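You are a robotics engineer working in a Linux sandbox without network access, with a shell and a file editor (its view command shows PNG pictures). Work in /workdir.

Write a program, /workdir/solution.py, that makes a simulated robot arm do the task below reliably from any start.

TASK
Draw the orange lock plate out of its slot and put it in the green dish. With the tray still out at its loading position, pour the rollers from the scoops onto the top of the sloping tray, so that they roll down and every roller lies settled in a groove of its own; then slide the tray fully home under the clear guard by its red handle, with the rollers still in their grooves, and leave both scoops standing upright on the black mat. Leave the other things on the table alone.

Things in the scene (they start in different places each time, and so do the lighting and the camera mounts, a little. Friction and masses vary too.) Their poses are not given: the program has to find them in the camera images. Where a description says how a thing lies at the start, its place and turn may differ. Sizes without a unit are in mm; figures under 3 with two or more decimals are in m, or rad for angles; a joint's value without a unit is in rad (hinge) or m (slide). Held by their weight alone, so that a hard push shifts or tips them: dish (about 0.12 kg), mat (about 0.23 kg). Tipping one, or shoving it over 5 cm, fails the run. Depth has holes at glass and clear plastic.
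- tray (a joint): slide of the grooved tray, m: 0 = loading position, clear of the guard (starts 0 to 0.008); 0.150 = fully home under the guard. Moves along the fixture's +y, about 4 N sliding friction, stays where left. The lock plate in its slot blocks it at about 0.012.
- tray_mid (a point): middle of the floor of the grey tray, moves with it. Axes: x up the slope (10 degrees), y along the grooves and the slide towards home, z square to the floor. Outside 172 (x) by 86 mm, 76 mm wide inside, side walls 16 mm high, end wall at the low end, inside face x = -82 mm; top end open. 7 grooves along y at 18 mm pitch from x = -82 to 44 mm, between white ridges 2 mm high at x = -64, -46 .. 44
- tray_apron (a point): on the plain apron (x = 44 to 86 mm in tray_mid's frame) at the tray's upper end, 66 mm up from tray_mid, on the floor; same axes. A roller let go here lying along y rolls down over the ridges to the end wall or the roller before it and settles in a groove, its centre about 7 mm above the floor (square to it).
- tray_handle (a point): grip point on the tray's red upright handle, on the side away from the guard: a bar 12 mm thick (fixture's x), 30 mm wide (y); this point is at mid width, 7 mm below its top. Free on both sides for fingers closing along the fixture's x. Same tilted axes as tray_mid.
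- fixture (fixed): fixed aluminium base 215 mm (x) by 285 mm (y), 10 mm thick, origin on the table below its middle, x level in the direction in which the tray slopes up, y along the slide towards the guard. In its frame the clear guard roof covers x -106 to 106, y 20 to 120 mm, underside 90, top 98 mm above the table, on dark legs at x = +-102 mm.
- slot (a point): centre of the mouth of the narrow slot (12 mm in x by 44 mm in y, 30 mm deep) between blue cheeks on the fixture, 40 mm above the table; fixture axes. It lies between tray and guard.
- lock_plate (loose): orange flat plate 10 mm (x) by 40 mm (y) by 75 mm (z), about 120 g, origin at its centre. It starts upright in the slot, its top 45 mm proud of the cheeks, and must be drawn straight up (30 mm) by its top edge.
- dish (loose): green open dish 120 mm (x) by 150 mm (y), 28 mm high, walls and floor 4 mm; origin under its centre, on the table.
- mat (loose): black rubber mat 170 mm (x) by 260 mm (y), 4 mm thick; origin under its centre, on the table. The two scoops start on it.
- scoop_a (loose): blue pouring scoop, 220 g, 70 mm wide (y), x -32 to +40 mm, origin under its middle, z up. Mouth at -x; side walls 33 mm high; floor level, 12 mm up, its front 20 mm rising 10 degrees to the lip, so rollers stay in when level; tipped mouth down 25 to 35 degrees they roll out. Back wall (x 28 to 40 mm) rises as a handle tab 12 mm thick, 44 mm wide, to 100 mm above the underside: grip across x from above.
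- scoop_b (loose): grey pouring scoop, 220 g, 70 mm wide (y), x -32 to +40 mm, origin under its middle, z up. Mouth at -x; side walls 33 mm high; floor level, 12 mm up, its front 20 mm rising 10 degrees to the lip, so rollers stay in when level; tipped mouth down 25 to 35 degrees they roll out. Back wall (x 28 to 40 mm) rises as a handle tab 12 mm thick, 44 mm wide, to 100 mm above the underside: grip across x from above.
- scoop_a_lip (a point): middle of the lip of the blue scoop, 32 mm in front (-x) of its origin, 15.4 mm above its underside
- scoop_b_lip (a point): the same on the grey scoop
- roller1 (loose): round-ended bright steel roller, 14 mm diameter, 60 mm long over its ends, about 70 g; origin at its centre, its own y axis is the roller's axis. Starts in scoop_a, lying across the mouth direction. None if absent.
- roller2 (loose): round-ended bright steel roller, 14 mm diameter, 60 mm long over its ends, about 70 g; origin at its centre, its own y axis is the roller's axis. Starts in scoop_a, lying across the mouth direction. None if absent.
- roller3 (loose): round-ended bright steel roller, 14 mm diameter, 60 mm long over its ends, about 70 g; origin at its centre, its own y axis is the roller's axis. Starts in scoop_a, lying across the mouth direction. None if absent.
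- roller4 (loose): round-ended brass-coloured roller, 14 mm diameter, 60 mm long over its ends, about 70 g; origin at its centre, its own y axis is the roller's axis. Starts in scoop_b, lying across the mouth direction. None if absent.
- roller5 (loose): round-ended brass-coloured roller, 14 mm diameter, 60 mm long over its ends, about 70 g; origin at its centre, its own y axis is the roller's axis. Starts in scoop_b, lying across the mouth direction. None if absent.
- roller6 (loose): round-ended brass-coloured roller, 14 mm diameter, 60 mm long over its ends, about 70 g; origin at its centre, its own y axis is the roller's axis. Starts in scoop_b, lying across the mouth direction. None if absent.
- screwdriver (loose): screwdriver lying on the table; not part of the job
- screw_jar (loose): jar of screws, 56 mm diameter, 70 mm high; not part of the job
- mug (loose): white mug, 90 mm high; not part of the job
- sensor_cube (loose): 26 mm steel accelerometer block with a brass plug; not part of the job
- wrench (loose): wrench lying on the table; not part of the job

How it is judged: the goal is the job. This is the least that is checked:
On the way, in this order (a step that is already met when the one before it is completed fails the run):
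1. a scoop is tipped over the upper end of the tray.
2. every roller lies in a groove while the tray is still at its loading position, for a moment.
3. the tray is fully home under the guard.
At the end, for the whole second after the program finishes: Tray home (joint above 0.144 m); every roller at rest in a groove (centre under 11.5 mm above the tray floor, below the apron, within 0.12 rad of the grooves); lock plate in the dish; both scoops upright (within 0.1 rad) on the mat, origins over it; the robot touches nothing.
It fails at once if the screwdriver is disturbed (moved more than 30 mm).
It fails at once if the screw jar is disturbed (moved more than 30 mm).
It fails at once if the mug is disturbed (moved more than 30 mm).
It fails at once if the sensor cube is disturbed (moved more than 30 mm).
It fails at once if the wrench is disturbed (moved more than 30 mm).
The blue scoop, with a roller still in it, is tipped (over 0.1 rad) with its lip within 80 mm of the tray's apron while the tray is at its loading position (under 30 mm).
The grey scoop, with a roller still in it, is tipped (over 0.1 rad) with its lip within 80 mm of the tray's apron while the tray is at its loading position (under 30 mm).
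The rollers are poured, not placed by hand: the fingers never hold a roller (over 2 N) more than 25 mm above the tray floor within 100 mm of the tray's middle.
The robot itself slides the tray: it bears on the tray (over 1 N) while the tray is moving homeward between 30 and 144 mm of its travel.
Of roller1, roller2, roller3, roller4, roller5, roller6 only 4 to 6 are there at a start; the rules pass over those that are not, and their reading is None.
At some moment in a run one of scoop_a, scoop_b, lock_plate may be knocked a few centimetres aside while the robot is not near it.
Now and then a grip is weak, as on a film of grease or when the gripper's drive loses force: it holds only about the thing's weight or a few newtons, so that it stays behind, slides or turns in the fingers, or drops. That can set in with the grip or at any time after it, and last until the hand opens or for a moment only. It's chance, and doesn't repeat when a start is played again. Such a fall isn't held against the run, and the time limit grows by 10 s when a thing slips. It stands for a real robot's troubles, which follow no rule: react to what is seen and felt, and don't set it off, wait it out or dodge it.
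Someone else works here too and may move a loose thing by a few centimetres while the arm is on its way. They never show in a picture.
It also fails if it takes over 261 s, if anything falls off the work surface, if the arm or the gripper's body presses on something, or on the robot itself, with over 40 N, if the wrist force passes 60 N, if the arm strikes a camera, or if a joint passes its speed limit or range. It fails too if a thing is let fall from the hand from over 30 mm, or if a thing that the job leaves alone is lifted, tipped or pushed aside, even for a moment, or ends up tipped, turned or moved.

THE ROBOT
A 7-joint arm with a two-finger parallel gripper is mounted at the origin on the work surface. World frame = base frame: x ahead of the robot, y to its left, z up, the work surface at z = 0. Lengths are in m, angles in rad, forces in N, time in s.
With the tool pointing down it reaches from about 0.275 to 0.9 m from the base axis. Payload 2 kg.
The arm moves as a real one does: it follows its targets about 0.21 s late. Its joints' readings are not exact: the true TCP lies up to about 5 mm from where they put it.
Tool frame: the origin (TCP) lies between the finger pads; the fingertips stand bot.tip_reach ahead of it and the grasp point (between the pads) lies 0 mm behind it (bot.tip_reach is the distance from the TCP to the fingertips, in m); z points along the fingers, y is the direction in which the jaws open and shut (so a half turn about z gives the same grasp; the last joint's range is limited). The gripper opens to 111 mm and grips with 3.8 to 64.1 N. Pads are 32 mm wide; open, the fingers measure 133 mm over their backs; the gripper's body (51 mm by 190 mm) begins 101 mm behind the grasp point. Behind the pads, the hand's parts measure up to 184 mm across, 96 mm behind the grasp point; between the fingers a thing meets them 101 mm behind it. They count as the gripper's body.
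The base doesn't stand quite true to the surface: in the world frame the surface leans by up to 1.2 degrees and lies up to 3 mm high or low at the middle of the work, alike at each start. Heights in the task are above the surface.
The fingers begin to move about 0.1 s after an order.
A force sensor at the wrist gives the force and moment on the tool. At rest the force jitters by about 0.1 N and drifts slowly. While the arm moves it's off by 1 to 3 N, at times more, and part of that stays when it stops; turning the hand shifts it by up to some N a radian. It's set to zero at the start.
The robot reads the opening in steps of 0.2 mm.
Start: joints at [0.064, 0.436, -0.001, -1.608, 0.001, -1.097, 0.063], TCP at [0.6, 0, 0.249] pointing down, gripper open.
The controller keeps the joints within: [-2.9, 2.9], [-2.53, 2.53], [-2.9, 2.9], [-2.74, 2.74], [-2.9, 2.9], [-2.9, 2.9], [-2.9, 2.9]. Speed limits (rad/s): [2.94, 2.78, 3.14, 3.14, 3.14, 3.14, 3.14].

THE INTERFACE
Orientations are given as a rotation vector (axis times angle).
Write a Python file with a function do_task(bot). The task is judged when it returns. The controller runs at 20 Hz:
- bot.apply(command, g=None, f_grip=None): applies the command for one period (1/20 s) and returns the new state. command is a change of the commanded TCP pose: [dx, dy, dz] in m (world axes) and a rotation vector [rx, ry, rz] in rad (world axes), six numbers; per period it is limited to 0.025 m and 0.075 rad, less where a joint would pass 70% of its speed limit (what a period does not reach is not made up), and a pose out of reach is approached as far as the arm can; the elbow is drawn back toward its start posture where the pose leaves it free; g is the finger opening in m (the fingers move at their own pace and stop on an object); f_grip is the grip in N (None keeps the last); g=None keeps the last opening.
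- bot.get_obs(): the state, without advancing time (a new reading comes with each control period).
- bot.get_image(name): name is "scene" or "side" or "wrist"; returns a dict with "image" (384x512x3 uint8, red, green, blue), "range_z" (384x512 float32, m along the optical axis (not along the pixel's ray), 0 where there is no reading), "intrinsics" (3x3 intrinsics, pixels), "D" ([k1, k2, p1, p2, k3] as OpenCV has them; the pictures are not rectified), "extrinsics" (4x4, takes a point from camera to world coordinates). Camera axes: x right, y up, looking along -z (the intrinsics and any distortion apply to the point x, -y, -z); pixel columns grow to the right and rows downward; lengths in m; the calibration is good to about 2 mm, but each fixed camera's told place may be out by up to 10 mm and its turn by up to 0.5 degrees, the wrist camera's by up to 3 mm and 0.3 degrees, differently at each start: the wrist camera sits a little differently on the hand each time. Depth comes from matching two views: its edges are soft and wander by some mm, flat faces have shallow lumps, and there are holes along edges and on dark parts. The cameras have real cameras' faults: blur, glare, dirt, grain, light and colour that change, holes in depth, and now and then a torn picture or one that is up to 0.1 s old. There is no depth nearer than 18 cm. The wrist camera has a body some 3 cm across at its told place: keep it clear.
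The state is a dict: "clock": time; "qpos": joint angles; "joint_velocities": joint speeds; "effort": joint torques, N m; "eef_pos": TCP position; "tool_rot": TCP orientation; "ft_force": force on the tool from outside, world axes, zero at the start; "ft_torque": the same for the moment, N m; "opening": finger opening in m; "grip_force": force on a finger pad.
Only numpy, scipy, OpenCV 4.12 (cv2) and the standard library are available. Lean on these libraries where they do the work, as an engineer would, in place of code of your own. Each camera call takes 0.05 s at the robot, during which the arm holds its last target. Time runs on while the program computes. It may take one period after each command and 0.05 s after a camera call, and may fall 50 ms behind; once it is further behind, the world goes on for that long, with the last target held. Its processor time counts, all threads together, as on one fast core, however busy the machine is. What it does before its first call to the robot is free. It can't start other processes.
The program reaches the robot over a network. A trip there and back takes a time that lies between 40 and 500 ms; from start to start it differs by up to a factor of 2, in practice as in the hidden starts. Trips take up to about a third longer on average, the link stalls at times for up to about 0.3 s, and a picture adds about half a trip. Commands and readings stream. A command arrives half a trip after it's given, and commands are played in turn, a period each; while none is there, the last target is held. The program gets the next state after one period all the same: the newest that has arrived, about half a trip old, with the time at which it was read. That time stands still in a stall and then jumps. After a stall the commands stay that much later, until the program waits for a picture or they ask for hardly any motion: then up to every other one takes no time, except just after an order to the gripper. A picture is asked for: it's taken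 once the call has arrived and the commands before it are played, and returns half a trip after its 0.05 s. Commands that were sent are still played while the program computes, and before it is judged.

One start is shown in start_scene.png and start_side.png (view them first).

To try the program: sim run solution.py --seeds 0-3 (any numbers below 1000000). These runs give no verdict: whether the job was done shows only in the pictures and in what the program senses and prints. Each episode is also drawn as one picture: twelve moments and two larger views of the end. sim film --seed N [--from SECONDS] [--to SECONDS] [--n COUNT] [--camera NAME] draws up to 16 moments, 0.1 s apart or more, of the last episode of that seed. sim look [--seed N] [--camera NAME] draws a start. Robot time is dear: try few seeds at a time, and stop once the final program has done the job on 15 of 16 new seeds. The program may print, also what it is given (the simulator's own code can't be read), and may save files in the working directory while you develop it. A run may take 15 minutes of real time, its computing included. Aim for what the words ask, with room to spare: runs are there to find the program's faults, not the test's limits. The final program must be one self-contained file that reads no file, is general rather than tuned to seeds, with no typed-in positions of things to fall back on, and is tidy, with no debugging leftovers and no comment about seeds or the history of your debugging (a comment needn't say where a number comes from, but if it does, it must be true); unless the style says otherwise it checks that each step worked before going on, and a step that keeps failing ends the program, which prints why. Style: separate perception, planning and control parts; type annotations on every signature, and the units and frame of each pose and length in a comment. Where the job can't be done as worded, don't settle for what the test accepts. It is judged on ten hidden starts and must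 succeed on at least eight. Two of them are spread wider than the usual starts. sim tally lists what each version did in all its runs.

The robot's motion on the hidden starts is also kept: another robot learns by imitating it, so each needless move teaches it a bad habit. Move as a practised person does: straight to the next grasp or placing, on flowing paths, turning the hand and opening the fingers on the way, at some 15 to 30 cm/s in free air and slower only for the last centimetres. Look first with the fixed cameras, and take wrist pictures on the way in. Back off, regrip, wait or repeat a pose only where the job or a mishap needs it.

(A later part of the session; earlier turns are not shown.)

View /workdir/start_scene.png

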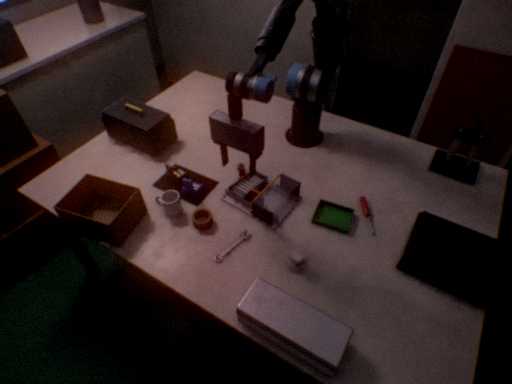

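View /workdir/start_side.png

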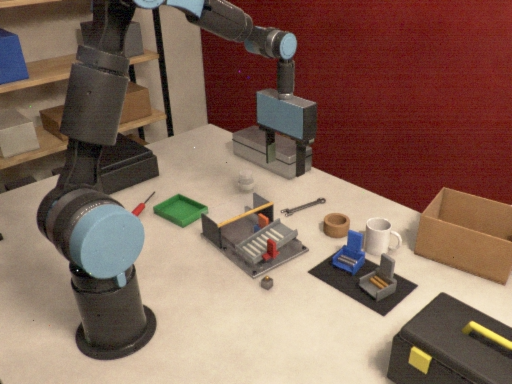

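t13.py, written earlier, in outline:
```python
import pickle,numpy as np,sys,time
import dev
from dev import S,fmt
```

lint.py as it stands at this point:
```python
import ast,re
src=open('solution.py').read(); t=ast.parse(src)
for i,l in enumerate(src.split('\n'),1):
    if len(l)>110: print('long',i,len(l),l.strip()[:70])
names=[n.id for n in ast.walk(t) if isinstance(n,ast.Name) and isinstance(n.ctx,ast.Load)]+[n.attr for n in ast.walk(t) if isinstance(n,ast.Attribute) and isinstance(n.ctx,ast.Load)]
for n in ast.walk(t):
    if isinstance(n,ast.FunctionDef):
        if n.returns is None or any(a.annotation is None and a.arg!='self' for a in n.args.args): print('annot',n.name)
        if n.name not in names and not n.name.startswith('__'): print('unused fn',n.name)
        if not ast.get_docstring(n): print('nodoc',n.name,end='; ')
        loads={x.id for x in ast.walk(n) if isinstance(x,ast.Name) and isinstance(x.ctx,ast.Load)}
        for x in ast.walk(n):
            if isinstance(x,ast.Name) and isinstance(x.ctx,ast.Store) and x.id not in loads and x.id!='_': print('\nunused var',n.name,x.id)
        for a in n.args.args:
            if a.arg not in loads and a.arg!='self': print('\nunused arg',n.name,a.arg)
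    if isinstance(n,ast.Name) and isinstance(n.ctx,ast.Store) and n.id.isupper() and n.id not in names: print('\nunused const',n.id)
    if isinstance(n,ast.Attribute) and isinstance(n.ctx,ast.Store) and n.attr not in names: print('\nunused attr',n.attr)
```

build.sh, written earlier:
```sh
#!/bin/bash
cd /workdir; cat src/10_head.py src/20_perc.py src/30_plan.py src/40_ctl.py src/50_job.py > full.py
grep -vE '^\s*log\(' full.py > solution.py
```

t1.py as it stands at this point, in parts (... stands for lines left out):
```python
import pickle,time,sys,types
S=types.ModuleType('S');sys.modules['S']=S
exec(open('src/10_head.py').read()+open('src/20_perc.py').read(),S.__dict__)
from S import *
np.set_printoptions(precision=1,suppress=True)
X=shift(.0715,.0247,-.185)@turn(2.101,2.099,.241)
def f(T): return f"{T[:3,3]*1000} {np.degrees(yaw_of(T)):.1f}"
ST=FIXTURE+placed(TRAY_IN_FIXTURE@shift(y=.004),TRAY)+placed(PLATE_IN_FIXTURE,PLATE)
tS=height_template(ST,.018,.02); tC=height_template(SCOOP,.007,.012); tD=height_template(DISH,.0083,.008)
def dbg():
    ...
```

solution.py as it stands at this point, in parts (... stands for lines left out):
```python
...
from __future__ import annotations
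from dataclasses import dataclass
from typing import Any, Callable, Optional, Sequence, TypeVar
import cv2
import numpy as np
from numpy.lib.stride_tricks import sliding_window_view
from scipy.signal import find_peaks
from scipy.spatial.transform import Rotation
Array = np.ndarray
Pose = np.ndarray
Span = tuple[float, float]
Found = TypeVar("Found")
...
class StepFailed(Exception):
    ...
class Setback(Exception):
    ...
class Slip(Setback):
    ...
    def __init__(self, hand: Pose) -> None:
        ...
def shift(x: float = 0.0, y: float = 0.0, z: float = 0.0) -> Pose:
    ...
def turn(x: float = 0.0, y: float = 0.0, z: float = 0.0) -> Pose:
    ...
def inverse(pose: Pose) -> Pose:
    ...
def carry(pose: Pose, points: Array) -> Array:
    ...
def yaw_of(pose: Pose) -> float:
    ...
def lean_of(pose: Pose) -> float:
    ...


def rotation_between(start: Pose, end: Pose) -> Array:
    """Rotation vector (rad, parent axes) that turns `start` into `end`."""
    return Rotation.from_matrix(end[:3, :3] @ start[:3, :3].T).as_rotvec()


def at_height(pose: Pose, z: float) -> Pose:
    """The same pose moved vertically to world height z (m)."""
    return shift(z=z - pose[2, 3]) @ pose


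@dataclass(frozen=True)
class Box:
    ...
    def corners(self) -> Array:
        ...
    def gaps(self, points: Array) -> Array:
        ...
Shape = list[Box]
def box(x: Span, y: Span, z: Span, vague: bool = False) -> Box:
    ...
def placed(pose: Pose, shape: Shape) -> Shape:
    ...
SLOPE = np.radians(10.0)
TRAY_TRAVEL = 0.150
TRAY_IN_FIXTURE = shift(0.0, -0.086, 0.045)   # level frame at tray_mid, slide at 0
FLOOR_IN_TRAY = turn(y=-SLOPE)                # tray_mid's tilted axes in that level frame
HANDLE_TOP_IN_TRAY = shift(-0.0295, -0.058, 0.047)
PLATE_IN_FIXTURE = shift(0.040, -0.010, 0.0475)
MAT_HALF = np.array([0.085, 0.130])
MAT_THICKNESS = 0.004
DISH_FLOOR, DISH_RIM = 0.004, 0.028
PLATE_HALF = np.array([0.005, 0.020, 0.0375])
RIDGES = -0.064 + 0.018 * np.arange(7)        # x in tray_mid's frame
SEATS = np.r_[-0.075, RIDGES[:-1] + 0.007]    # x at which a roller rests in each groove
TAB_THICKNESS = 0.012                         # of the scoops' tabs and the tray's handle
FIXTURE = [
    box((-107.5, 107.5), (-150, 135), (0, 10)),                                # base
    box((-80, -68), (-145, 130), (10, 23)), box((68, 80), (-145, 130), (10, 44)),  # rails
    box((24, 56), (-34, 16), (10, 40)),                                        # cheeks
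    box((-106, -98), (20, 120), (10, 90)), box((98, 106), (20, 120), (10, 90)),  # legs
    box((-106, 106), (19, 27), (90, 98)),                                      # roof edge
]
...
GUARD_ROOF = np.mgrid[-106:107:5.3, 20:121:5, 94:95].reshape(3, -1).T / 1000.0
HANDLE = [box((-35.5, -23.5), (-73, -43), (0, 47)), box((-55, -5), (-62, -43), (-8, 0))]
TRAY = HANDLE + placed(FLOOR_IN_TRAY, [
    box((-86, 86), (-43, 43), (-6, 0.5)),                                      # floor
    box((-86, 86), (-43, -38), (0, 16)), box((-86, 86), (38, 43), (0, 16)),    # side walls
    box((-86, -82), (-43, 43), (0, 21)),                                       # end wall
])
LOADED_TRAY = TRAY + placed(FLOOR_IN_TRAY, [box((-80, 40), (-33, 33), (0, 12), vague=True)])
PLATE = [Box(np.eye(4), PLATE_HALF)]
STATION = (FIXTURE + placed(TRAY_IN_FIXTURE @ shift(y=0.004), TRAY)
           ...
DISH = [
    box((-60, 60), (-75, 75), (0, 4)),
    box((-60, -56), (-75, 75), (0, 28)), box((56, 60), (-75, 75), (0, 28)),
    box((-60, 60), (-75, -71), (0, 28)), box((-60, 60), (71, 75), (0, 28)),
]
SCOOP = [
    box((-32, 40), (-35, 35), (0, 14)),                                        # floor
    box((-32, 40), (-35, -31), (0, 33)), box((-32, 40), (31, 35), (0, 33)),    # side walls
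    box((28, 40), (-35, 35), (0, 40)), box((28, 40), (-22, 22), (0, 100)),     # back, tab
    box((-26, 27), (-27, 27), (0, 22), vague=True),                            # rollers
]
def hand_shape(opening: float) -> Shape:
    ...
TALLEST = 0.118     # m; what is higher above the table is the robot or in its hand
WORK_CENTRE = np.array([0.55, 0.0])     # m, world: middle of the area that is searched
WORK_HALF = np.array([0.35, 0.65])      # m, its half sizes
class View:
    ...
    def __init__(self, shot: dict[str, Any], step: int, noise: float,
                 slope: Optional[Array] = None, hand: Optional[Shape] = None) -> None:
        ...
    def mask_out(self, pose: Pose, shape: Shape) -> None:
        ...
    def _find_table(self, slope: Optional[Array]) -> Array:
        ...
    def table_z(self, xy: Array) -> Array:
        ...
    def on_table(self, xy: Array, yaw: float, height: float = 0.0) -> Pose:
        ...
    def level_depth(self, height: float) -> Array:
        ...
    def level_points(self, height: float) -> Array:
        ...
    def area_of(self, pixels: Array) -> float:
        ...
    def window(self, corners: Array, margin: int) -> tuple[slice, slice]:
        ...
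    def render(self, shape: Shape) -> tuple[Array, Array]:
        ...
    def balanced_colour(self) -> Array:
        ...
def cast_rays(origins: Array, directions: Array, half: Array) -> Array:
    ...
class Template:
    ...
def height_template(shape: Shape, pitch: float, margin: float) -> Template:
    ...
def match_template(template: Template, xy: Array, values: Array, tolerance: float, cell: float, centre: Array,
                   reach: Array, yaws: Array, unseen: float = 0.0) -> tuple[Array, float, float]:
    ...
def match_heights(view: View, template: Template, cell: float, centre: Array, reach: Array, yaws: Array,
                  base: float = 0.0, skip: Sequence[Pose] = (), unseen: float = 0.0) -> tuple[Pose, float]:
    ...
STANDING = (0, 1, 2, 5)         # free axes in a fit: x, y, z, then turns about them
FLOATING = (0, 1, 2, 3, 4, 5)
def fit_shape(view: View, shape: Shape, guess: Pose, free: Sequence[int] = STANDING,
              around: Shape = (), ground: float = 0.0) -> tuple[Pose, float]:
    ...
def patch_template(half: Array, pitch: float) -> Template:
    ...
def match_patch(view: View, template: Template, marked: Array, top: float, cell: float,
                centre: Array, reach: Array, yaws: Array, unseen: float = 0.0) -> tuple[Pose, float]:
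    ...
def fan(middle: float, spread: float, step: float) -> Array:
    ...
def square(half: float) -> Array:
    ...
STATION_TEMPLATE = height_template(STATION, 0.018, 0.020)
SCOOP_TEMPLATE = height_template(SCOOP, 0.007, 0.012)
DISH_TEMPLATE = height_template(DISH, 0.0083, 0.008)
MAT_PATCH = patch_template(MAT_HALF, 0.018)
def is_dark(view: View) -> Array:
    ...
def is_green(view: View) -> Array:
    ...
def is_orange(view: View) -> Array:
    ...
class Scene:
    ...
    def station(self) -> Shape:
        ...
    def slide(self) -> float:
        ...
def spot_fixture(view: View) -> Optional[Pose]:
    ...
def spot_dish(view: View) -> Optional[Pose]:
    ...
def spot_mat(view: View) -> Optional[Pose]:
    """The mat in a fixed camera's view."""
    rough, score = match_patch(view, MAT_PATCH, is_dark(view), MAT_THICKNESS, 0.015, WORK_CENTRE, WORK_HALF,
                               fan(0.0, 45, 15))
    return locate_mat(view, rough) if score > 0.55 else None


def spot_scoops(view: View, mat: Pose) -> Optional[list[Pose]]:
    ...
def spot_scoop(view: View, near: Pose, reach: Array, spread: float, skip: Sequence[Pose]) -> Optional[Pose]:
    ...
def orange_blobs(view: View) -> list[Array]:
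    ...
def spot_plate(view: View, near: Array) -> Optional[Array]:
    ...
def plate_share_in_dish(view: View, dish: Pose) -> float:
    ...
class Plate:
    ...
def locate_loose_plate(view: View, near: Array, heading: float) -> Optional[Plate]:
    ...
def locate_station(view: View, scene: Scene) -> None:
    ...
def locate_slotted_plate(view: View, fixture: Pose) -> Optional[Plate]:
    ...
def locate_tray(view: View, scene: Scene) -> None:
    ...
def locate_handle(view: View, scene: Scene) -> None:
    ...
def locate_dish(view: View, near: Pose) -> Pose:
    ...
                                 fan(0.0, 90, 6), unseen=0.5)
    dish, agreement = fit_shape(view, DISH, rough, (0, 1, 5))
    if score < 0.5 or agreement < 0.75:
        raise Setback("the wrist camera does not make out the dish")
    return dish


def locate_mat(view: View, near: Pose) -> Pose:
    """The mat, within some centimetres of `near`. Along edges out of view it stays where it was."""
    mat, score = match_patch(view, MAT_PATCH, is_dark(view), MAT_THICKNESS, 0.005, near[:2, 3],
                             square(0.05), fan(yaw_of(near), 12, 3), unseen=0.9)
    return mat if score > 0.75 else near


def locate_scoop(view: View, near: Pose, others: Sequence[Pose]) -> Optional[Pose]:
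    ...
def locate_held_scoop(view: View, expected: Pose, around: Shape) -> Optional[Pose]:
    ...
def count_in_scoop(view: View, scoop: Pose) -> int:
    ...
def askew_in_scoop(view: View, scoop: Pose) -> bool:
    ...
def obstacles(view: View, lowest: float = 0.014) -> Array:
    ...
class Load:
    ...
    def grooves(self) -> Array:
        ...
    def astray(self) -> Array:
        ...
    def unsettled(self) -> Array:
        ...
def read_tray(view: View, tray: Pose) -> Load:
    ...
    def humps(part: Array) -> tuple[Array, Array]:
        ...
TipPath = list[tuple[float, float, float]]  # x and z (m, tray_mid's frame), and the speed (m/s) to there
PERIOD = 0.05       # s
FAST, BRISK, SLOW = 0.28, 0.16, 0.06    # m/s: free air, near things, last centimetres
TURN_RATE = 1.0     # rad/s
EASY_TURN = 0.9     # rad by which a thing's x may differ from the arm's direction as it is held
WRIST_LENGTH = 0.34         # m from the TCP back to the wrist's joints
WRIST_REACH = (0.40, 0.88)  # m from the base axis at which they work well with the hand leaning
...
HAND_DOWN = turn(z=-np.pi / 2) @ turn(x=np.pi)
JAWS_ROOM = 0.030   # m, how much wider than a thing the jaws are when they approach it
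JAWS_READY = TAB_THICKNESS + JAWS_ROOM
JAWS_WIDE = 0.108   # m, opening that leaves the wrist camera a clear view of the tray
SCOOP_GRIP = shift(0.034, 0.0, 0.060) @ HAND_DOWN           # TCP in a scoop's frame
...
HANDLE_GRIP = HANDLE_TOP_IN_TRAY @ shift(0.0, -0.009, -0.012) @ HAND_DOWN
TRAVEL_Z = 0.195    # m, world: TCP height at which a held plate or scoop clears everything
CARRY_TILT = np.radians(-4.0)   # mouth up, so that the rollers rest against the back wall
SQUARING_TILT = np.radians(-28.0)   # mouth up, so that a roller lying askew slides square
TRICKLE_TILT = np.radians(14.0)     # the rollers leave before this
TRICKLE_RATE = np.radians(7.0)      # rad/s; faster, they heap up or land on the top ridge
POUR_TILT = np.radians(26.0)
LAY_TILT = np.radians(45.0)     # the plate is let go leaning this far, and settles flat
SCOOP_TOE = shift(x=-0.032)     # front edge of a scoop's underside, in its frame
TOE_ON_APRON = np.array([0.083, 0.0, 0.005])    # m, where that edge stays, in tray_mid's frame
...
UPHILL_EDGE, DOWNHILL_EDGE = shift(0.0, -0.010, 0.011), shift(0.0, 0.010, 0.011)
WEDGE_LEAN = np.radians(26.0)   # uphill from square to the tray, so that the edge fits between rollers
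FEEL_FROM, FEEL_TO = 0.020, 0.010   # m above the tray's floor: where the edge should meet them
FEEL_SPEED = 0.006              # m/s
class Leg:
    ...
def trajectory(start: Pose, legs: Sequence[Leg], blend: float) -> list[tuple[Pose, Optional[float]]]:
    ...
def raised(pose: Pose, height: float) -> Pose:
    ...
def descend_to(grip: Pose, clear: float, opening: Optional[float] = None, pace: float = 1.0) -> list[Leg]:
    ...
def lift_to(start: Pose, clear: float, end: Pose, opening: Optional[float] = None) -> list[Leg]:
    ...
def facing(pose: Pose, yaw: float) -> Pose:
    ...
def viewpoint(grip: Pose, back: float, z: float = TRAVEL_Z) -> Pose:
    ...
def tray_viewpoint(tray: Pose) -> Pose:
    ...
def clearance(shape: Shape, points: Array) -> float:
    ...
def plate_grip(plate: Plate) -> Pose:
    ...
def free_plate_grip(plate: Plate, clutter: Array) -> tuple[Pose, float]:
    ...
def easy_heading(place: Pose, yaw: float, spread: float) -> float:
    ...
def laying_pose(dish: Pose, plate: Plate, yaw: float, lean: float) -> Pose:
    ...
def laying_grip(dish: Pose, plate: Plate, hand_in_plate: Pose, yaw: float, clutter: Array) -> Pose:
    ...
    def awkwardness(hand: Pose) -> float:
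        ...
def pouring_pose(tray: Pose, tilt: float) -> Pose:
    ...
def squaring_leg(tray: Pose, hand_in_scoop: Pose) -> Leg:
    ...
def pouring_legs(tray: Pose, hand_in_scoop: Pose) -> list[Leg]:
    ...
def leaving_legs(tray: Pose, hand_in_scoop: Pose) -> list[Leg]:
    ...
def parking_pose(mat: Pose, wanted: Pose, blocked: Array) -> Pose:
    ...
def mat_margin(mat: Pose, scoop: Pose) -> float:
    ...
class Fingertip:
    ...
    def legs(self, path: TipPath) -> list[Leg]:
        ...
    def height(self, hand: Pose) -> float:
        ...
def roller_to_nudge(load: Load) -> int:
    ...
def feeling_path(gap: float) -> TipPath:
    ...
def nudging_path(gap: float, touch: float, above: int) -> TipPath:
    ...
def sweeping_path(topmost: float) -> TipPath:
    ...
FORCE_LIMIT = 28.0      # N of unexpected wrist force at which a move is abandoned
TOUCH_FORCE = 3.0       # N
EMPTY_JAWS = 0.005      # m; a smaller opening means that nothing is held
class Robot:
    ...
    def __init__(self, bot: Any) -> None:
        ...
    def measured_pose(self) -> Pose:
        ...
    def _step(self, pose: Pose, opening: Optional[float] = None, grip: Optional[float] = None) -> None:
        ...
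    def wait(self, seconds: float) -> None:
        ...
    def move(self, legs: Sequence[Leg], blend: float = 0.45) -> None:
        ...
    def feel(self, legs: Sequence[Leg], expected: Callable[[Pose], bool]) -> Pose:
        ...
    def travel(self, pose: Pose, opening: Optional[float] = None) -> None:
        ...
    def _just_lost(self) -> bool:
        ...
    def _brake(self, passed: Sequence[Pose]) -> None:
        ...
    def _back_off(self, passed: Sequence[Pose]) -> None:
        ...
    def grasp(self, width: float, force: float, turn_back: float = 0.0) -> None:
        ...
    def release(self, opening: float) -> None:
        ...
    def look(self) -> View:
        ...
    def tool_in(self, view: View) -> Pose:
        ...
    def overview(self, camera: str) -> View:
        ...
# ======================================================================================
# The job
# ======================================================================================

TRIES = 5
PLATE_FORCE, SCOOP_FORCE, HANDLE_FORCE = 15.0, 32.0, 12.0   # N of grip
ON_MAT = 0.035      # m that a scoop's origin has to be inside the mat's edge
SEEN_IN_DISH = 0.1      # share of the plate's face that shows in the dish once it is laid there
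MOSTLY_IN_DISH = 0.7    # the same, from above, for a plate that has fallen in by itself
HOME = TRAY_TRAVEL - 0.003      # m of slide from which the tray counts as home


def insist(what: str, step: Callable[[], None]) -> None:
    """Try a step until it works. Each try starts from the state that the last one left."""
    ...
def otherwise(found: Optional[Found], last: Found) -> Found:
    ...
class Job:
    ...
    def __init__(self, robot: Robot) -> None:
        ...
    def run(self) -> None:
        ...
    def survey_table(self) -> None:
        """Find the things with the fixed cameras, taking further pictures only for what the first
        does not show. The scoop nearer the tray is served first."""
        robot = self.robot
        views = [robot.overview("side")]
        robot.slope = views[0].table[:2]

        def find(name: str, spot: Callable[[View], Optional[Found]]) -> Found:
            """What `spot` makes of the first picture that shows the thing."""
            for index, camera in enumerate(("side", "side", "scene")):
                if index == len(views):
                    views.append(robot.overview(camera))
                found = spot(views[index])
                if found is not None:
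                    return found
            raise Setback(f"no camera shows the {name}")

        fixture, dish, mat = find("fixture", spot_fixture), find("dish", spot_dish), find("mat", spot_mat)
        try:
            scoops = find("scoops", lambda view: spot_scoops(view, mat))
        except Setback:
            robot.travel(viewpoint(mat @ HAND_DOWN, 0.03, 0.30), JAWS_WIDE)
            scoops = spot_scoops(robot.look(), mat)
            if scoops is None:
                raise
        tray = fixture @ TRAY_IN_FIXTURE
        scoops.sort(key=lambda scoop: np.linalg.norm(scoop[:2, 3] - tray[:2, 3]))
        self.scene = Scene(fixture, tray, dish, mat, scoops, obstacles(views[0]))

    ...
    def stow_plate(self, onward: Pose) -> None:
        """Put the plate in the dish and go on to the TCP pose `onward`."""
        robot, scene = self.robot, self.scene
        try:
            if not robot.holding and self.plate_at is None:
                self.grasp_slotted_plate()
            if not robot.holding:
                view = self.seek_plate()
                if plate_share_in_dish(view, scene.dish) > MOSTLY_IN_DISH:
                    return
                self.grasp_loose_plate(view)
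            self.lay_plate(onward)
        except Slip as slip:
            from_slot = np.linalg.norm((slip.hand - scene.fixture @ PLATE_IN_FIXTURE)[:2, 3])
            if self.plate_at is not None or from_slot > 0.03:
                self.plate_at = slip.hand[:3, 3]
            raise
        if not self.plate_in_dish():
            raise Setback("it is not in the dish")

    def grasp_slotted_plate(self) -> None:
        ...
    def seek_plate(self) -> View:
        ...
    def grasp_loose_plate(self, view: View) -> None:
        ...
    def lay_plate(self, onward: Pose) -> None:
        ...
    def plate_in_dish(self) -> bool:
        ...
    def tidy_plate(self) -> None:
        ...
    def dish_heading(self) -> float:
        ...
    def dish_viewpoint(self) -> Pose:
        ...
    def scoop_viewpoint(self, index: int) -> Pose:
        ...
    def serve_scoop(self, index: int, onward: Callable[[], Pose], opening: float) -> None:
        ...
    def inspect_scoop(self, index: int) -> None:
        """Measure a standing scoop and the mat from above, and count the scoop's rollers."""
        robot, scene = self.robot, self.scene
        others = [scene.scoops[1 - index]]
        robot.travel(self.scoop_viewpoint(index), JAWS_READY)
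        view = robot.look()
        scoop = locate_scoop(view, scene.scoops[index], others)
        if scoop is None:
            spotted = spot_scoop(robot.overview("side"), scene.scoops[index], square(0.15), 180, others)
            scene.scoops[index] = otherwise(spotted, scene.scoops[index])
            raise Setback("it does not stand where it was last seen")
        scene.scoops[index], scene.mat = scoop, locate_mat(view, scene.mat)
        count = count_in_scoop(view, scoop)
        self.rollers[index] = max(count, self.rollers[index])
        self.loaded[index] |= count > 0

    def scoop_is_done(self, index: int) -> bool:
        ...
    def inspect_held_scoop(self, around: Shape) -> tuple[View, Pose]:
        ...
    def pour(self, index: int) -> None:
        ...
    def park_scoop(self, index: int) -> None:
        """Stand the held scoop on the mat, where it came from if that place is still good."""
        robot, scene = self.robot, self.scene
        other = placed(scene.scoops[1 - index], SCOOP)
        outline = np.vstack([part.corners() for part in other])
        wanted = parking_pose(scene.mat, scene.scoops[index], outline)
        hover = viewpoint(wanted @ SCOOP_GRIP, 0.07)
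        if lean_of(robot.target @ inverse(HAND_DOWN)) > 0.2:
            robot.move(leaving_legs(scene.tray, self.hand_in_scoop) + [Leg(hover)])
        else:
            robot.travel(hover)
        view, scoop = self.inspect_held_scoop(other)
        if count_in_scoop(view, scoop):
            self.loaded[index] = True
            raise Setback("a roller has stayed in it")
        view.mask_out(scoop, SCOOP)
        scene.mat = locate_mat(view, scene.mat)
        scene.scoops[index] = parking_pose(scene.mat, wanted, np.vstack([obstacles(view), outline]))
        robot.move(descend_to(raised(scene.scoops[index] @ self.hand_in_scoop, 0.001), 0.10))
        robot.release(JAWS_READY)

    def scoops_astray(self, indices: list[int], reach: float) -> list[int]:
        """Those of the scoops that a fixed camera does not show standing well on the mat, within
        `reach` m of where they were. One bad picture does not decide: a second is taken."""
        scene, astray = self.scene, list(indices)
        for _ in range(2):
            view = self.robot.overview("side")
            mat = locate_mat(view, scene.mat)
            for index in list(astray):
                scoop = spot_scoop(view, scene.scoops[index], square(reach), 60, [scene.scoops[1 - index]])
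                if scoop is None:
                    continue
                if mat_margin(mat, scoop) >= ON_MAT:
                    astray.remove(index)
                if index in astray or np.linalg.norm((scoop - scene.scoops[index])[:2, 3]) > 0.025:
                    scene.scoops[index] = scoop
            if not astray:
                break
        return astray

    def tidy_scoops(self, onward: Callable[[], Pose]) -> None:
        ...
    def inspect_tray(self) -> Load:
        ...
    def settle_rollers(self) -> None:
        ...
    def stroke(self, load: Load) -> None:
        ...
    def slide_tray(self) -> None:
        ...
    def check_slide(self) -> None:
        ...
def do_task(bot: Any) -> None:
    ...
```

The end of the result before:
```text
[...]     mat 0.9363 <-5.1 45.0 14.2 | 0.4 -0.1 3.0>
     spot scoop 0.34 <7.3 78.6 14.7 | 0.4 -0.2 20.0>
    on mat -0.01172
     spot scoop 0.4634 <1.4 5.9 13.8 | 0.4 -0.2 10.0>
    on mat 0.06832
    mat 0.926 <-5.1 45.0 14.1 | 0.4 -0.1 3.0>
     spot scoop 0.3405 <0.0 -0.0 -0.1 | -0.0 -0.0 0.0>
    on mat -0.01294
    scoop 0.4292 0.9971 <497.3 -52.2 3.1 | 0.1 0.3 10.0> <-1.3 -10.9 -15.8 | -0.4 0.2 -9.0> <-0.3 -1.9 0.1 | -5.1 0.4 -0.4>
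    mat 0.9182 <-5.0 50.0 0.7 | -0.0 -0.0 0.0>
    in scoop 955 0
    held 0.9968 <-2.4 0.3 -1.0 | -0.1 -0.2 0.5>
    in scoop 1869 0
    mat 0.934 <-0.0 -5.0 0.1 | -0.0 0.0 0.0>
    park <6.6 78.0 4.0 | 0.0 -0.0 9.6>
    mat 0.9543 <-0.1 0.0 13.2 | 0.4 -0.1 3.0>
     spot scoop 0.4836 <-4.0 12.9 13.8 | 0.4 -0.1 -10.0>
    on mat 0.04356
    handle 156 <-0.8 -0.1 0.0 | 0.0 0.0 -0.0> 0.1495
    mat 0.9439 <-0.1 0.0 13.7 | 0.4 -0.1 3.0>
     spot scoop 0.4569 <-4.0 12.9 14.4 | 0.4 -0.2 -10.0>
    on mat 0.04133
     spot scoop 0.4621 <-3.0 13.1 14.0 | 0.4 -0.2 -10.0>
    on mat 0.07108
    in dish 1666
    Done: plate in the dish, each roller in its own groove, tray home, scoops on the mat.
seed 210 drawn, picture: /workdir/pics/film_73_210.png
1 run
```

```bash
cd /workdir && cat > t21.py <<'P'
from t13 import *
import glob,cv2
tiles=[]
for f in sorted(glob.glob('rec/s*.pkl')):
    d=pickle.load(open(f,'rb'))
    for k,_,a in d['log']:
        if a[0]=='mat' and d['shots'][k-1][0]=='wrist' and np.abs(a[2][:2,3]).max()>.02:
            print(f,k-1,fmt(a[1]),fmt(a[2]))
            if len(tiles)<6 and f[5:-4] in('210','12'):
                v=wv(d,k-1); use=v.clear&(~v.valid|(np.abs(v.height-.002)<.005))
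                tiles.append(np.vstack([d['shots'][k-1][1]['image'][...,::-1],cv2.resize(np.dstack([S.is_dark(v)*255,use*120,v.valid*120]).astype(np.uint8),None,fx=2,fy=2)]))
cv2.imwrite('pics/a.png',np.hstack(tiles[:4]))
P
python3 t21.py
```

View /workdir/pics/a.png

```text
rec/s1.pkl 11 0.9468 <-1.3 -35.3 0.0 | -0.0 -0.0 0.0>
rec/s12.pkl 10 0.9046 <-0.0 -30.0 -0.0 | -0.0 0.0 0.0>
rec/s12.pkl 12 0.9449 <0.0 45.0 0.0 | -0.0 -0.0 0.0>
rec/s210.pkl 11 0.9358 <2.9 -40.2 0.2 | -0.0 0.0 -3.0>
rec/s210.pkl 17 0.9182 <-5.0 50.0 0.7 | -0.0 -0.0 0.0>
```

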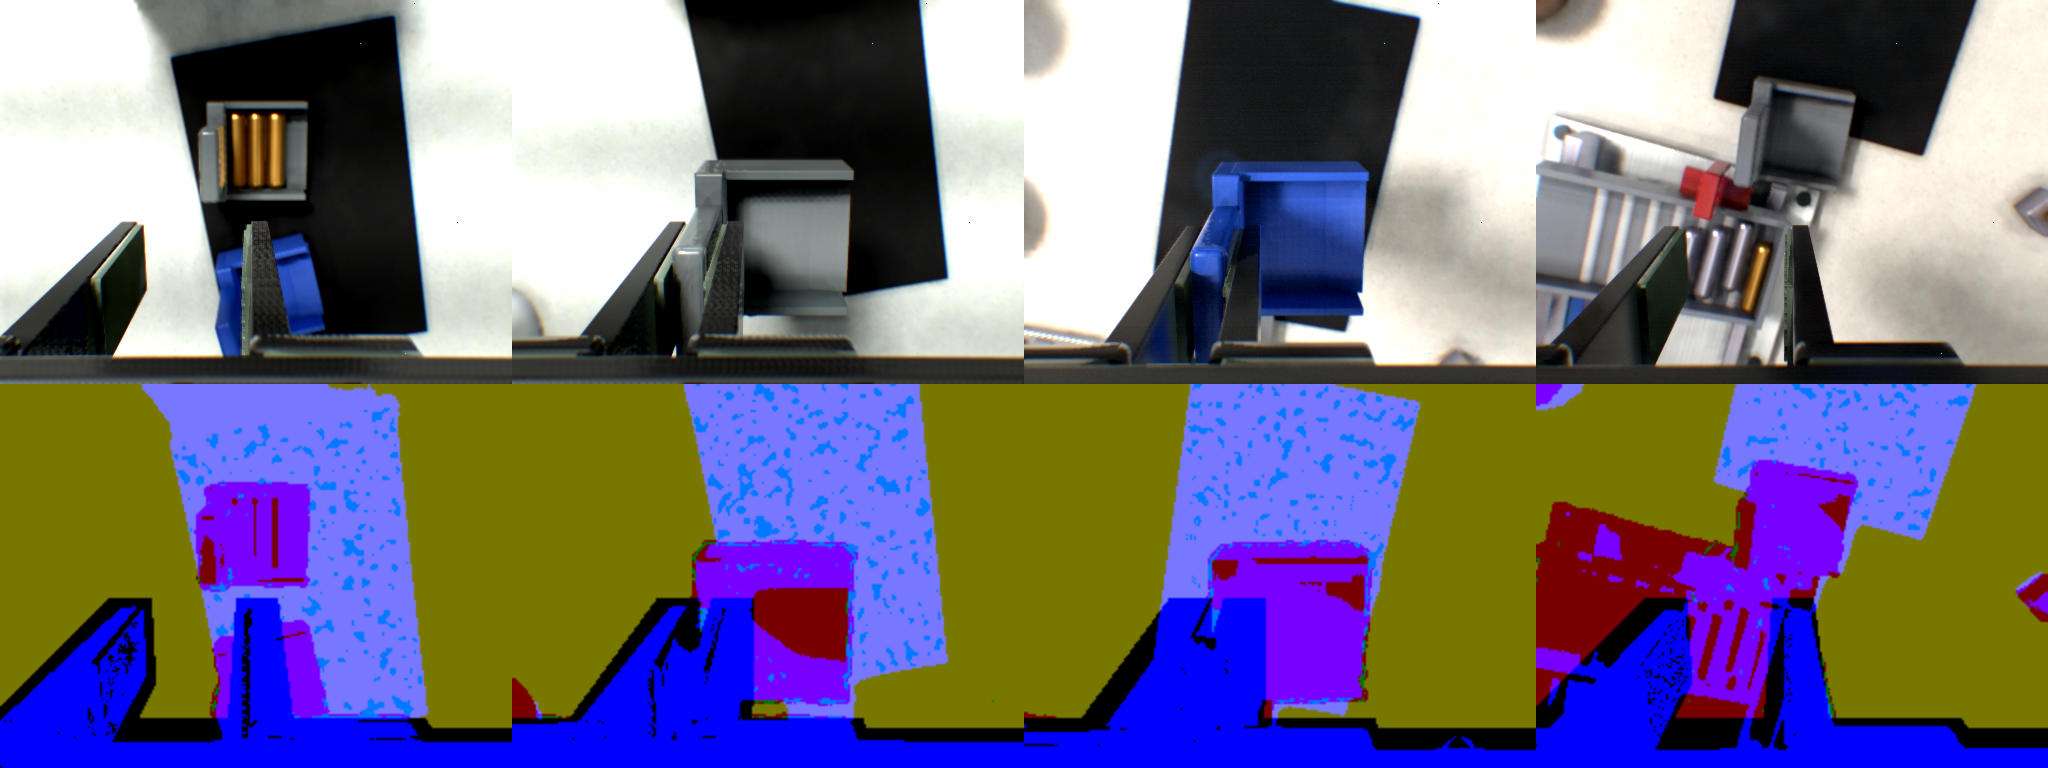

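```bash
cd /workdir && python3 - <<'P'
def sub(f,pairs):
    t=open(f).read()
    for a,b in pairs:
        assert t.count(a)==1,(f,a,t.count(a))
        t=t.replace(a,b)
    open(f,'w').write(t)
sub('src/20_perc.py',[
('''def locate_mat(view: View, near: Pose) -> Pose:
    """The mat, within some centimetres of `near`.''','''def locate_mat(view: View, near: Pose, reach: float) -> Pose:
    """The mat, within `reach` m of `near`.'''),
("square(0.05), fan(yaw_of(near), 12, 3)","square(reach), fan(yaw_of(near), 12, 3)"),
("locate_mat(view, rough)","locate_mat(view, rough, 0.05)"),
])
sub('src/50_job.py',[
("scoop, locate_mat(view, scene.mat)","scoop, locate_mat(view, scene.mat, 0.015)"),
("        scene.mat = locate_mat(view, scene.mat)\n",""),
('''            mat = locate_mat(view, scene.mat)
''','''            mat = locate_mat(view, scene.mat, 0.06)
            if distance(mat, scene.mat) > MOVED:
                scene.mat = mat
'''),
("np.linalg.norm((scoop - scene.scoops[index])[:2, 3]) > 0.025","distance(scoop, scene.scoops[index]) > MOVED"),
('''            from_slot = np.linalg.norm((slip.hand - scene.fixture @ PLATE_IN_FIXTURE)[:2, 3])
            if self.plate_at is not None or from_slot > 0.03:''','''            if self.plate_at is not None or distance(slip.hand, scene.fixture @ PLATE_IN_FIXTURE) > 0.03:'''),
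("np.linalg.norm(scoop[:2, 3] - tray[:2, 3])","distance(scoop, tray)"),
("SEEN_IN_DISH = ","MOVED = 0.025       # m; a fixed camera overrules the wrist camera only by more than this\nSEEN_IN_DISH = "),
('''        """Stand the held scoop on the mat, where it came from if that place is still good."""''','''        """Stand the held scoop on the mat, where it came from if that place is still free."""'''),
])
sub('src/10_head.py',[("def at_height(",'''def distance(one: Pose, other: Pose) -> float:
    """Level distance (m) between the origins of two poses in the same frame."""
    return float(np.linalg.norm(one[:2, 3] - other[:2, 3]))


def at_height(''')])
P
./build.sh; python3 lint.py; echo; sed -n '/^# The job/,$p' solution.py
```

```text
unused fn do_task
nodoc __init__; nodoc __init__; nodoc __init__; 
# The job
# ======================================================================================

TRIES = 5
PLATE_FORCE, SCOOP_FORCE, HANDLE_FORCE = 15.0, 32.0, 12.0   # N of grip
ON_MAT = 0.035      # m that a scoop's origin has to be inside the mat's edge
MOVED = 0.025       # m; a fixed camera overrules the wrist camera only by more than this
SEEN_IN_DISH = 0.1      # share of the plate's face that shows in the dish once it is laid there
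MOSTLY_IN_DISH = 0.7    # the same, from above, for a plate that has fallen in by itself
HOME = TRAY_TRAVEL - 0.003      # m of slide from which the tray counts as home


def insist(what: str, step: Callable[[], None]) -> None:
    """Try a step until it works. Each try starts from the state that the last one left."""
    for _ in range(TRIES):
        try:
            return step()
        except Setback as setback:
            reason = str(setback)
            print(f"{what}: {reason}")
    raise StepFailed(f"could not {what} in {TRIES} tries: {reason}")


def otherwise(found: Optional[Found], last: Found) -> Found:
    """What has just been found, or else what was known before."""
    return last if found is None else found


class Job:
    """The steps of the job, each with its check."""

    def __init__(self, robot: Robot) -> None:
        self.robot = robot
        self.scene: Scene
        self.plate: Plate                       # as last picked up
        self.hand_in_plate: Pose                # TCP in its frame
        self.plate_at: Optional[Array] = None   # m, world: about where it lies once out of its slot
        self.scoop_in_hand = 0                  # which was last picked up
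        self.hand_in_scoop = SCOOP_GRIP         # TCP in its frame
        self.rollers = [0, 0]                   # most that were seen in each scoop
        self.loaded = [True, True]              # whether each scoop may still hold any
        self.load: Optional[Load] = None        # the tray's, if just seen
        self.tray_touched = False

    def run(self) -> None:
        """Do the steps in order; one that keeps failing ends the job."""
        insist("survey the table", self.survey_table)
        insist("put the lock plate in the dish", lambda: self.stow_plate(self.scoop_viewpoint(0)))
        insist("empty the first scoop",
               lambda: self.serve_scoop(0, lambda: self.scoop_viewpoint(1), JAWS_READY))
        insist("empty the second scoop",
               lambda: self.serve_scoop(1, lambda: tray_viewpoint(self.scene.tray), JAWS_WIDE))
        insist("settle the rollers", self.settle_rollers)
        insist("keep the scoops clear of the handle",
               lambda: self.tidy_scoops(lambda: tray_viewpoint(self.scene.tray)))
        insist("slide the tray home", self.slide_tray)
        insist("leave the scoops on the mat",
               lambda: self.tidy_scoops(lambda: at_height(self.robot.target, TRAVEL_Z)))
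        insist("leave the lock plate in the dish", self.tidy_plate)

    def survey_table(self) -> None:
        """Find the things with the fixed cameras, taking further pictures only for what the first
        does not show. The scoop nearer the tray is served first."""
        robot = self.robot
        views = [robot.overview("side")]
        robot.slope = views[0].table[:2]

        def find(name: str, spot: Callable[[View], Optional[Found]]) -> Found:
            """What `spot` makes of the first picture that shows the thing."""
            for index, camera in enumerate(("side", "side", "scene")):
                if index == len(views):
                    views.append(robot.overview(camera))
                found = spot(views[index])
                if found is not None:
                    return found
            raise Setback(f"no camera shows the {name}")

        fixture, dish, mat = find("fixture", spot_fixture), find("dish", spot_dish), find("mat", spot_mat)
        try:
            scoops = find("scoops", lambda view: spot_scoops(view, mat))
        except Setback:
            robot.travel(viewpoint(mat @ HAND_DOWN, 0.03, 0.30), JAWS_WIDE)
            scoops = spot_scoops(robot.look(), mat)
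            if scoops is None:
                raise
        tray = fixture @ TRAY_IN_FIXTURE
        scoops.sort(key=lambda scoop: distance(scoop, tray))
        self.scene = Scene(fixture, tray, dish, mat, scoops, obstacles(views[0]))

    # ---- Lock plate ----

    def stow_plate(self, onward: Pose) -> None:
        """Put the plate in the dish and go on to the TCP pose `onward`."""
        robot, scene = self.robot, self.scene
        try:
            if not robot.holding and self.plate_at is None:
                self.grasp_slotted_plate()
            if not robot.holding:
                view = self.seek_plate()
                if plate_share_in_dish(view, scene.dish) > MOSTLY_IN_DISH:
                    return
                self.grasp_loose_plate(view)
            self.lay_plate(onward)
        except Slip as slip:
            if self.plate_at is not None or distance(slip.hand, scene.fixture @ PLATE_IN_FIXTURE) > 0.03:
                self.plate_at = slip.hand[:3, 3]
            raise
        if not self.plate_in_dish():
            raise Setback("it is not in the dish")

    def grasp_slotted_plate(self) -> None:
        """Measure the fixture on the way in and take the plate by its top edge, if it is in its slot."""
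        robot, scene = self.robot, self.scene
        robot.travel(viewpoint(scene.fixture @ PLATE_IN_FIXTURE @ HAND_DOWN, 0.008, 0.24), JAWS_READY)
        view = robot.look()
        try:
            locate_station(view, scene)
        except Setback:
            scene.fixture = otherwise(spot_fixture(robot.overview("side")), scene.fixture)
            raise
        plate = locate_slotted_plate(view, scene.fixture)
        if plate is None:
            self.plate_at = (scene.fixture @ PLATE_IN_FIXTURE)[:3, 3]
            return
        self.plate, self.hand_in_plate = plate, plate_grip(plate)
        robot.move(descend_to(plate.pose @ self.hand_in_plate, 0.05, 2 * plate.half[0] + JAWS_ROOM))
        robot.grasp(2 * plate.half[0], PLATE_FORCE, turn_back=0.025)

    def seek_plate(self) -> View:
        """A wrist view of where the plate has got to after being dropped or knocked."""
        robot = self.robot
        for camera in ("side", "scene"):
            spot = spot_plate(robot.overview(camera), self.plate_at)
            if spot is not None:
                self.plate_at = spot
                break
        over = shift(*self.plate_at)
        over = facing(over, easy_heading(over, yaw_of(self.scene.fixture), EASY_TURN))
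        robot.travel(viewpoint(over @ HAND_DOWN, 0.02, 0.24), JAWS_WIDE)
        return robot.look()

    def grasp_loose_plate(self, view: View) -> None:
        """Take the plate as it lies in a wrist view."""
        robot = self.robot
        plate = locate_loose_plate(view, self.plate_at, float(np.arctan2(self.plate_at[1], self.plate_at[0])))
        if plate is None:
            raise Setback("the wrist camera does not make it out")
        clutter = np.vstack([obstacles(view, 0.005), carry(self.scene.fixture, GUARD_ROOF)])
        self.plate = plate
        self.hand_in_plate, opening = free_plate_grip(plate, clutter)
        robot.move(descend_to(plate.pose @ self.hand_in_plate, 0.07, opening, pace=0.5))
        robot.grasp(2 * plate.half[0], PLATE_FORCE, turn_back=0.025)

    def lay_plate(self, onward: Pose) -> None:
        """Carry the held plate to the dish, let it go there, and go on to the TCP pose `onward`."""
        robot, scene = self.robot, self.scene
        robot.travel(self.dish_viewpoint())
        view = robot.look()
        view.mask_out(robot.tool_in(view) @ inverse(self.hand_in_plate), [Box(np.eye(4), self.plate.half)])
        scene.dish = otherwise(spot_dish(view), scene.dish)
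        scene.dish = locate_dish(view, scene.dish)
        clutter = np.vstack([scene.clutter, obstacles(view), carry(scene.fixture, GUARD_ROOF)])
        release = laying_grip(scene.dish, self.plate, self.hand_in_plate, self.dish_heading(), clutter)
        robot.move(descend_to(release, 0.04))
        robot.release(2 * self.plate.half[0] + 0.024)
        self.plate_at = scene.dish[:3, 3]
        withdrawn = release @ shift(z=-0.045)
        upright = shift(*(withdrawn[:2, 3] - onward[:2, 3])) @ onward
        robot.move([Leg(withdrawn, BRISK), Leg(at_height(upright, TRAVEL_Z - 0.015), turn_rate=1.3),
                    Leg(onward, opening=JAWS_READY)])

    def plate_in_dish(self) -> bool:
        """Check with the fixed cameras, and from above if they leave a doubt."""
        robot, scene = self.robot, self.scene
        for camera in ("side", "scene"):
            if plate_share_in_dish(robot.overview(camera), scene.dish) > SEEN_IN_DISH:
                return True
        robot.travel(self.dish_viewpoint(), JAWS_WIDE)
        return plate_share_in_dish(robot.look(), scene.dish) > SEEN_IN_DISH

    def tidy_plate(self) -> None:
        """Put the plate back if it has been knocked out of the dish."""
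        if self.robot.holding or not self.plate_in_dish():
            self.stow_plate(self.dish_viewpoint())

    def dish_heading(self) -> float:
        """Heading (rad, world) at which the plate is brought to the dish."""
        return easy_heading(self.scene.dish, yaw_of(self.scene.fixture), EASY_TURN)

    def dish_viewpoint(self) -> Pose:
        """TCP pose (world) from which the wrist camera sees the dish."""
        return viewpoint(facing(self.scene.dish, self.dish_heading()) @ HAND_DOWN, 0.0)

    # ---- Scoops ----

    def scoop_viewpoint(self, index: int) -> Pose:
        """TCP pose (world) from which the wrist camera sees a scoop."""
        return viewpoint(self.scene.scoops[index] @ SCOOP_GRIP, 0.025)

    def serve_scoop(self, index: int, onward: Callable[[], Pose], opening: float) -> None:
        """Empty a scoop into the tray, stand it on the mat, and go on to the TCP pose that
        `onward` gives, the jaws at `opening` m."""
        robot = self.robot
        try:
            if not robot.holding:
                self.inspect_scoop(index)
                if self.scoop_is_done(index):
                    robot.travel(onward(), opening)
                    return
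                self.scoop_in_hand, self.hand_in_scoop = index, SCOOP_GRIP
                robot.move(descend_to(self.scene.scoops[index] @ SCOOP_GRIP, 0.065))
                robot.grasp(TAB_THICKNESS, SCOOP_FORCE, turn_back=0.13)
            if self.loaded[index]:
                self.pour(index)
            self.park_scoop(index)
        except Slip as slip:
            falling = slip.hand @ inverse(self.hand_in_scoop)
            self.scene.scoops[index] = shift(*falling[:2, 3]) @ turn(z=yaw_of(falling))
            raise
        robot.travel(onward(), opening)
        if self.scoops_astray([index], 0.04):
            raise Setback("it is not seen standing on the mat")

    def inspect_scoop(self, index: int) -> None:
        """Measure a standing scoop and the mat from above, and count the scoop's rollers."""
        robot, scene = self.robot, self.scene
        others = [scene.scoops[1 - index]]
        robot.travel(self.scoop_viewpoint(index), JAWS_READY)
        view = robot.look()
        scoop = locate_scoop(view, scene.scoops[index], others)
        if scoop is None:
            spotted = spot_scoop(robot.overview("side"), scene.scoops[index], square(0.15), 180, others)
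            scene.scoops[index] = otherwise(spotted, scene.scoops[index])
            raise Setback("it does not stand where it was last seen")
        scene.scoops[index], scene.mat = scoop, locate_mat(view, scene.mat, 0.015)
        count = count_in_scoop(view, scoop)
        self.rollers[index] = max(count, self.rollers[index])
        self.loaded[index] |= count > 0

    def scoop_is_done(self, index: int) -> bool:
        """Whether a scoop, as last measured, is empty and stands upright and well on the mat."""
        scoop = self.scene.scoops[index]
        stands_well = lean_of(scoop) < 0.05 and mat_margin(self.scene.mat, scoop) >= ON_MAT
        return stands_well and not self.loaded[index]

    def inspect_held_scoop(self, around: Shape) -> tuple[View, Pose]:
        """Update where the scoop sits in the hand, with `around` (world) as the backdrop. Returns
        the wrist view and the scoop's pose in it."""
        view = self.robot.look()
        hand = self.robot.tool_in(view)
        scoop = locate_held_scoop(view, hand @ inverse(self.hand_in_scoop), around)
        if scoop is None:
            raise Setback("the wrist camera does not make out the scoop in the hand")
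        self.hand_in_scoop = inverse(scoop) @ hand
        return view, scoop

    def pour(self, index: int) -> None:
        """Carry the scoop to the tray and tip it, allowing for how it then sits in the fingers."""
        robot, scene = self.robot, self.scene
        over = at_height(pouring_pose(scene.tray, CARRY_TILT) @ SCOOP_GRIP, TRAVEL_Z)
        if not np.allclose(over, robot.target, atol=0.004):
            robot.move(lift_to(robot.target, max(TRAVEL_Z - 0.05 - robot.target[2, 3], 0.0), over), blend=0.6)
        view, scoop = self.inspect_held_scoop(scene.station())
        askew = askew_in_scoop(view, scoop)
        view.mask_out(scoop, SCOOP)
        grip_in_tool = inverse(self.hand_in_scoop) @ SCOOP_GRIP
        if np.linalg.norm(grip_in_tool[:3, 3]) < 0.006:
            robot.jaw_offset = float(grip_in_tool[1, 3])
        locate_tray(view, scene)
        if askew:
            robot.move([squaring_leg(scene.tray, self.hand_in_scoop)])
        robot.move(pouring_legs(scene.tray, self.hand_in_scoop), blend=0.35)
        robot.wait(0.15)
        self.loaded[index] = False

    def park_scoop(self, index: int) -> None:
        """Stand the held scoop on the mat, where it came from if that place is still free."""
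        robot, scene = self.robot, self.scene
        other = placed(scene.scoops[1 - index], SCOOP)
        outline = np.vstack([part.corners() for part in other])
        wanted = parking_pose(scene.mat, scene.scoops[index], outline)
        hover = viewpoint(wanted @ SCOOP_GRIP, 0.07)
        if lean_of(robot.target @ inverse(HAND_DOWN)) > 0.2:
            robot.move(leaving_legs(scene.tray, self.hand_in_scoop) + [Leg(hover)])
        else:
            robot.travel(hover)
        view, scoop = self.inspect_held_scoop(other)
        if count_in_scoop(view, scoop):
            self.loaded[index] = True
            raise Setback("a roller has stayed in it")
        view.mask_out(scoop, SCOOP)
        scene.scoops[index] = parking_pose(scene.mat, wanted, np.vstack([obstacles(view), outline]))
        robot.move(descend_to(raised(scene.scoops[index] @ self.hand_in_scoop, 0.001), 0.10))
        robot.release(JAWS_READY)

    def scoops_astray(self, indices: list[int], reach: float) -> list[int]:
        """Those of the scoops that a fixed camera does not show standing well on the mat, within
        `reach` m of where they were. One bad picture does not decide: a second is taken."""
        scene, astray = self.scene, list(indices)
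        for _ in range(2):
            view = self.robot.overview("side")
            mat = locate_mat(view, scene.mat, 0.06)
            if distance(mat, scene.mat) > MOVED:
                scene.mat = mat
            for index in list(astray):
                scoop = spot_scoop(view, scene.scoops[index], square(reach), 60, [scene.scoops[1 - index]])
                if scoop is None:
                    continue
                if mat_margin(mat, scoop) >= ON_MAT:
                    astray.remove(index)
                if index in astray or distance(scoop, scene.scoops[index]) > MOVED:
                    scene.scoops[index] = scoop
            if not astray:
                break
        return astray

    def tidy_scoops(self, onward: Callable[[], Pose]) -> None:
        """Put back an emptied scoop that has been knocked off the mat, and then go on to the TCP
        pose that `onward` gives."""
        for index in [self.scoop_in_hand] if self.robot.holding else self.scoops_astray([0, 1], 0.11):
            self.serve_scoop(index, onward, JAWS_READY)

    # ---- Tray ----

    def inspect_tray(self) -> Load:
        """See from above how the rollers lie."""
        self.robot.travel(tray_viewpoint(self.scene.tray), JAWS_WIDE)
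        view = self.robot.look()
        locate_tray(view, self.scene)
        return read_tray(view, self.scene.tray)

    def settle_rollers(self) -> None:
        """Rollers that run down together stop against each other, closer than the grooves are
        spaced, with one on a ridge. A stroke of the fingertips gives each its own groove."""
        load = self.load or self.inspect_tray()
        self.load = None
        if len(load.unsettled()):
            self.stroke(load)
            load = self.inspect_tray()
        if len(load.unsettled()):
            self.load = load
            raise Setback("not every roller lies in a groove of its own")
        if len(load.places) < sum(self.rollers):
            raise Setback(f"only {len(load.places)} of {sum(self.rollers)} rollers show in the tray")

    def stroke(self, load: Load) -> None:
        """Make the one fingertip stroke that the load needs most, and return to the viewpoint."""
        robot, tray = self.robot, self.scene.tray
        floor, seen = tray @ FLOOR_IN_TRAY, shift(y=robot.jaw_offset)
        back = [Leg(tray_viewpoint(tray), opening=JAWS_WIDE)]
        if load.places[-1] > RIDGES[-1] - 0.003:
            broom = Fingertip(floor, seen @ DOWNHILL_EDGE, 0.0)
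            robot.move(broom.legs(sweeping_path(load.places[-1])) + back, blend=0.3)
            return
        if load.tops.max() > 0.02:
            raise Setback("the rollers lie heaped")
        index = max(roller_to_nudge(load), 1)
        gap = load.places[index] - 0.007
        wedge = Fingertip(floor, seen @ UPHILL_EDGE, WEDGE_LEAN)
        touch = robot.feel(wedge.legs(feeling_path(gap)), lambda hand: wedge.height(hand) < FEEL_FROM + 0.003)
        path = nudging_path(gap, wedge.height(touch), len(load.places) - 1 - index)
        robot.move(wedge.legs(path) + back, blend=0.3)

    def slide_tray(self) -> None:
        """Slide the tray by its handle. The light grip lets the pads slip at the end stop."""
        robot, scene = self.robot, self.scene
        if self.tray_touched:
            self.check_slide()
            if scene.slide() > HOME:
                return
        self.tray_touched = True
        grip = scene.tray @ HANDLE_GRIP @ shift(y=-robot.jaw_offset)
        robot.move(descend_to(grip, 0.05, JAWS_READY))
        robot.grasp(TAB_THICKNESS, HANDLE_FORCE)
        along, rest = scene.fixture[:3, 1], TRAY_TRAVEL - scene.slide()
        robot.move([Leg(shift(*along * max(rest - 0.015, 0.0)) @ grip, 0.12),
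                    Leg(shift(*along * (rest + 0.002)) @ grip, 0.035)])
        robot.release(JAWS_READY)
        self.check_slide()
        if scene.slide() < HOME:
            raise Setback(f"it stands {1000 * (TRAY_TRAVEL - scene.slide()):.0f} mm short of home")

    def check_slide(self) -> None:
        """Let go, rise, and see where the handle is."""
        robot = self.robot
        if robot.opening < JAWS_READY:
            robot.release(JAWS_READY)
        robot.travel(at_height(robot.target, TRAVEL_Z))
        locate_handle(robot.look(), self.scene)


def do_task(bot: Any) -> None:
    """Do the job and print how it ended."""
    try:
        Job(Robot(bot)).run()
    except StepFailed as failure:
        print(f"Stopped: {failure}")
    else:
        print("Done: plate in the dish, each roller in its own groove, tray home, scoops on the mat.")
```

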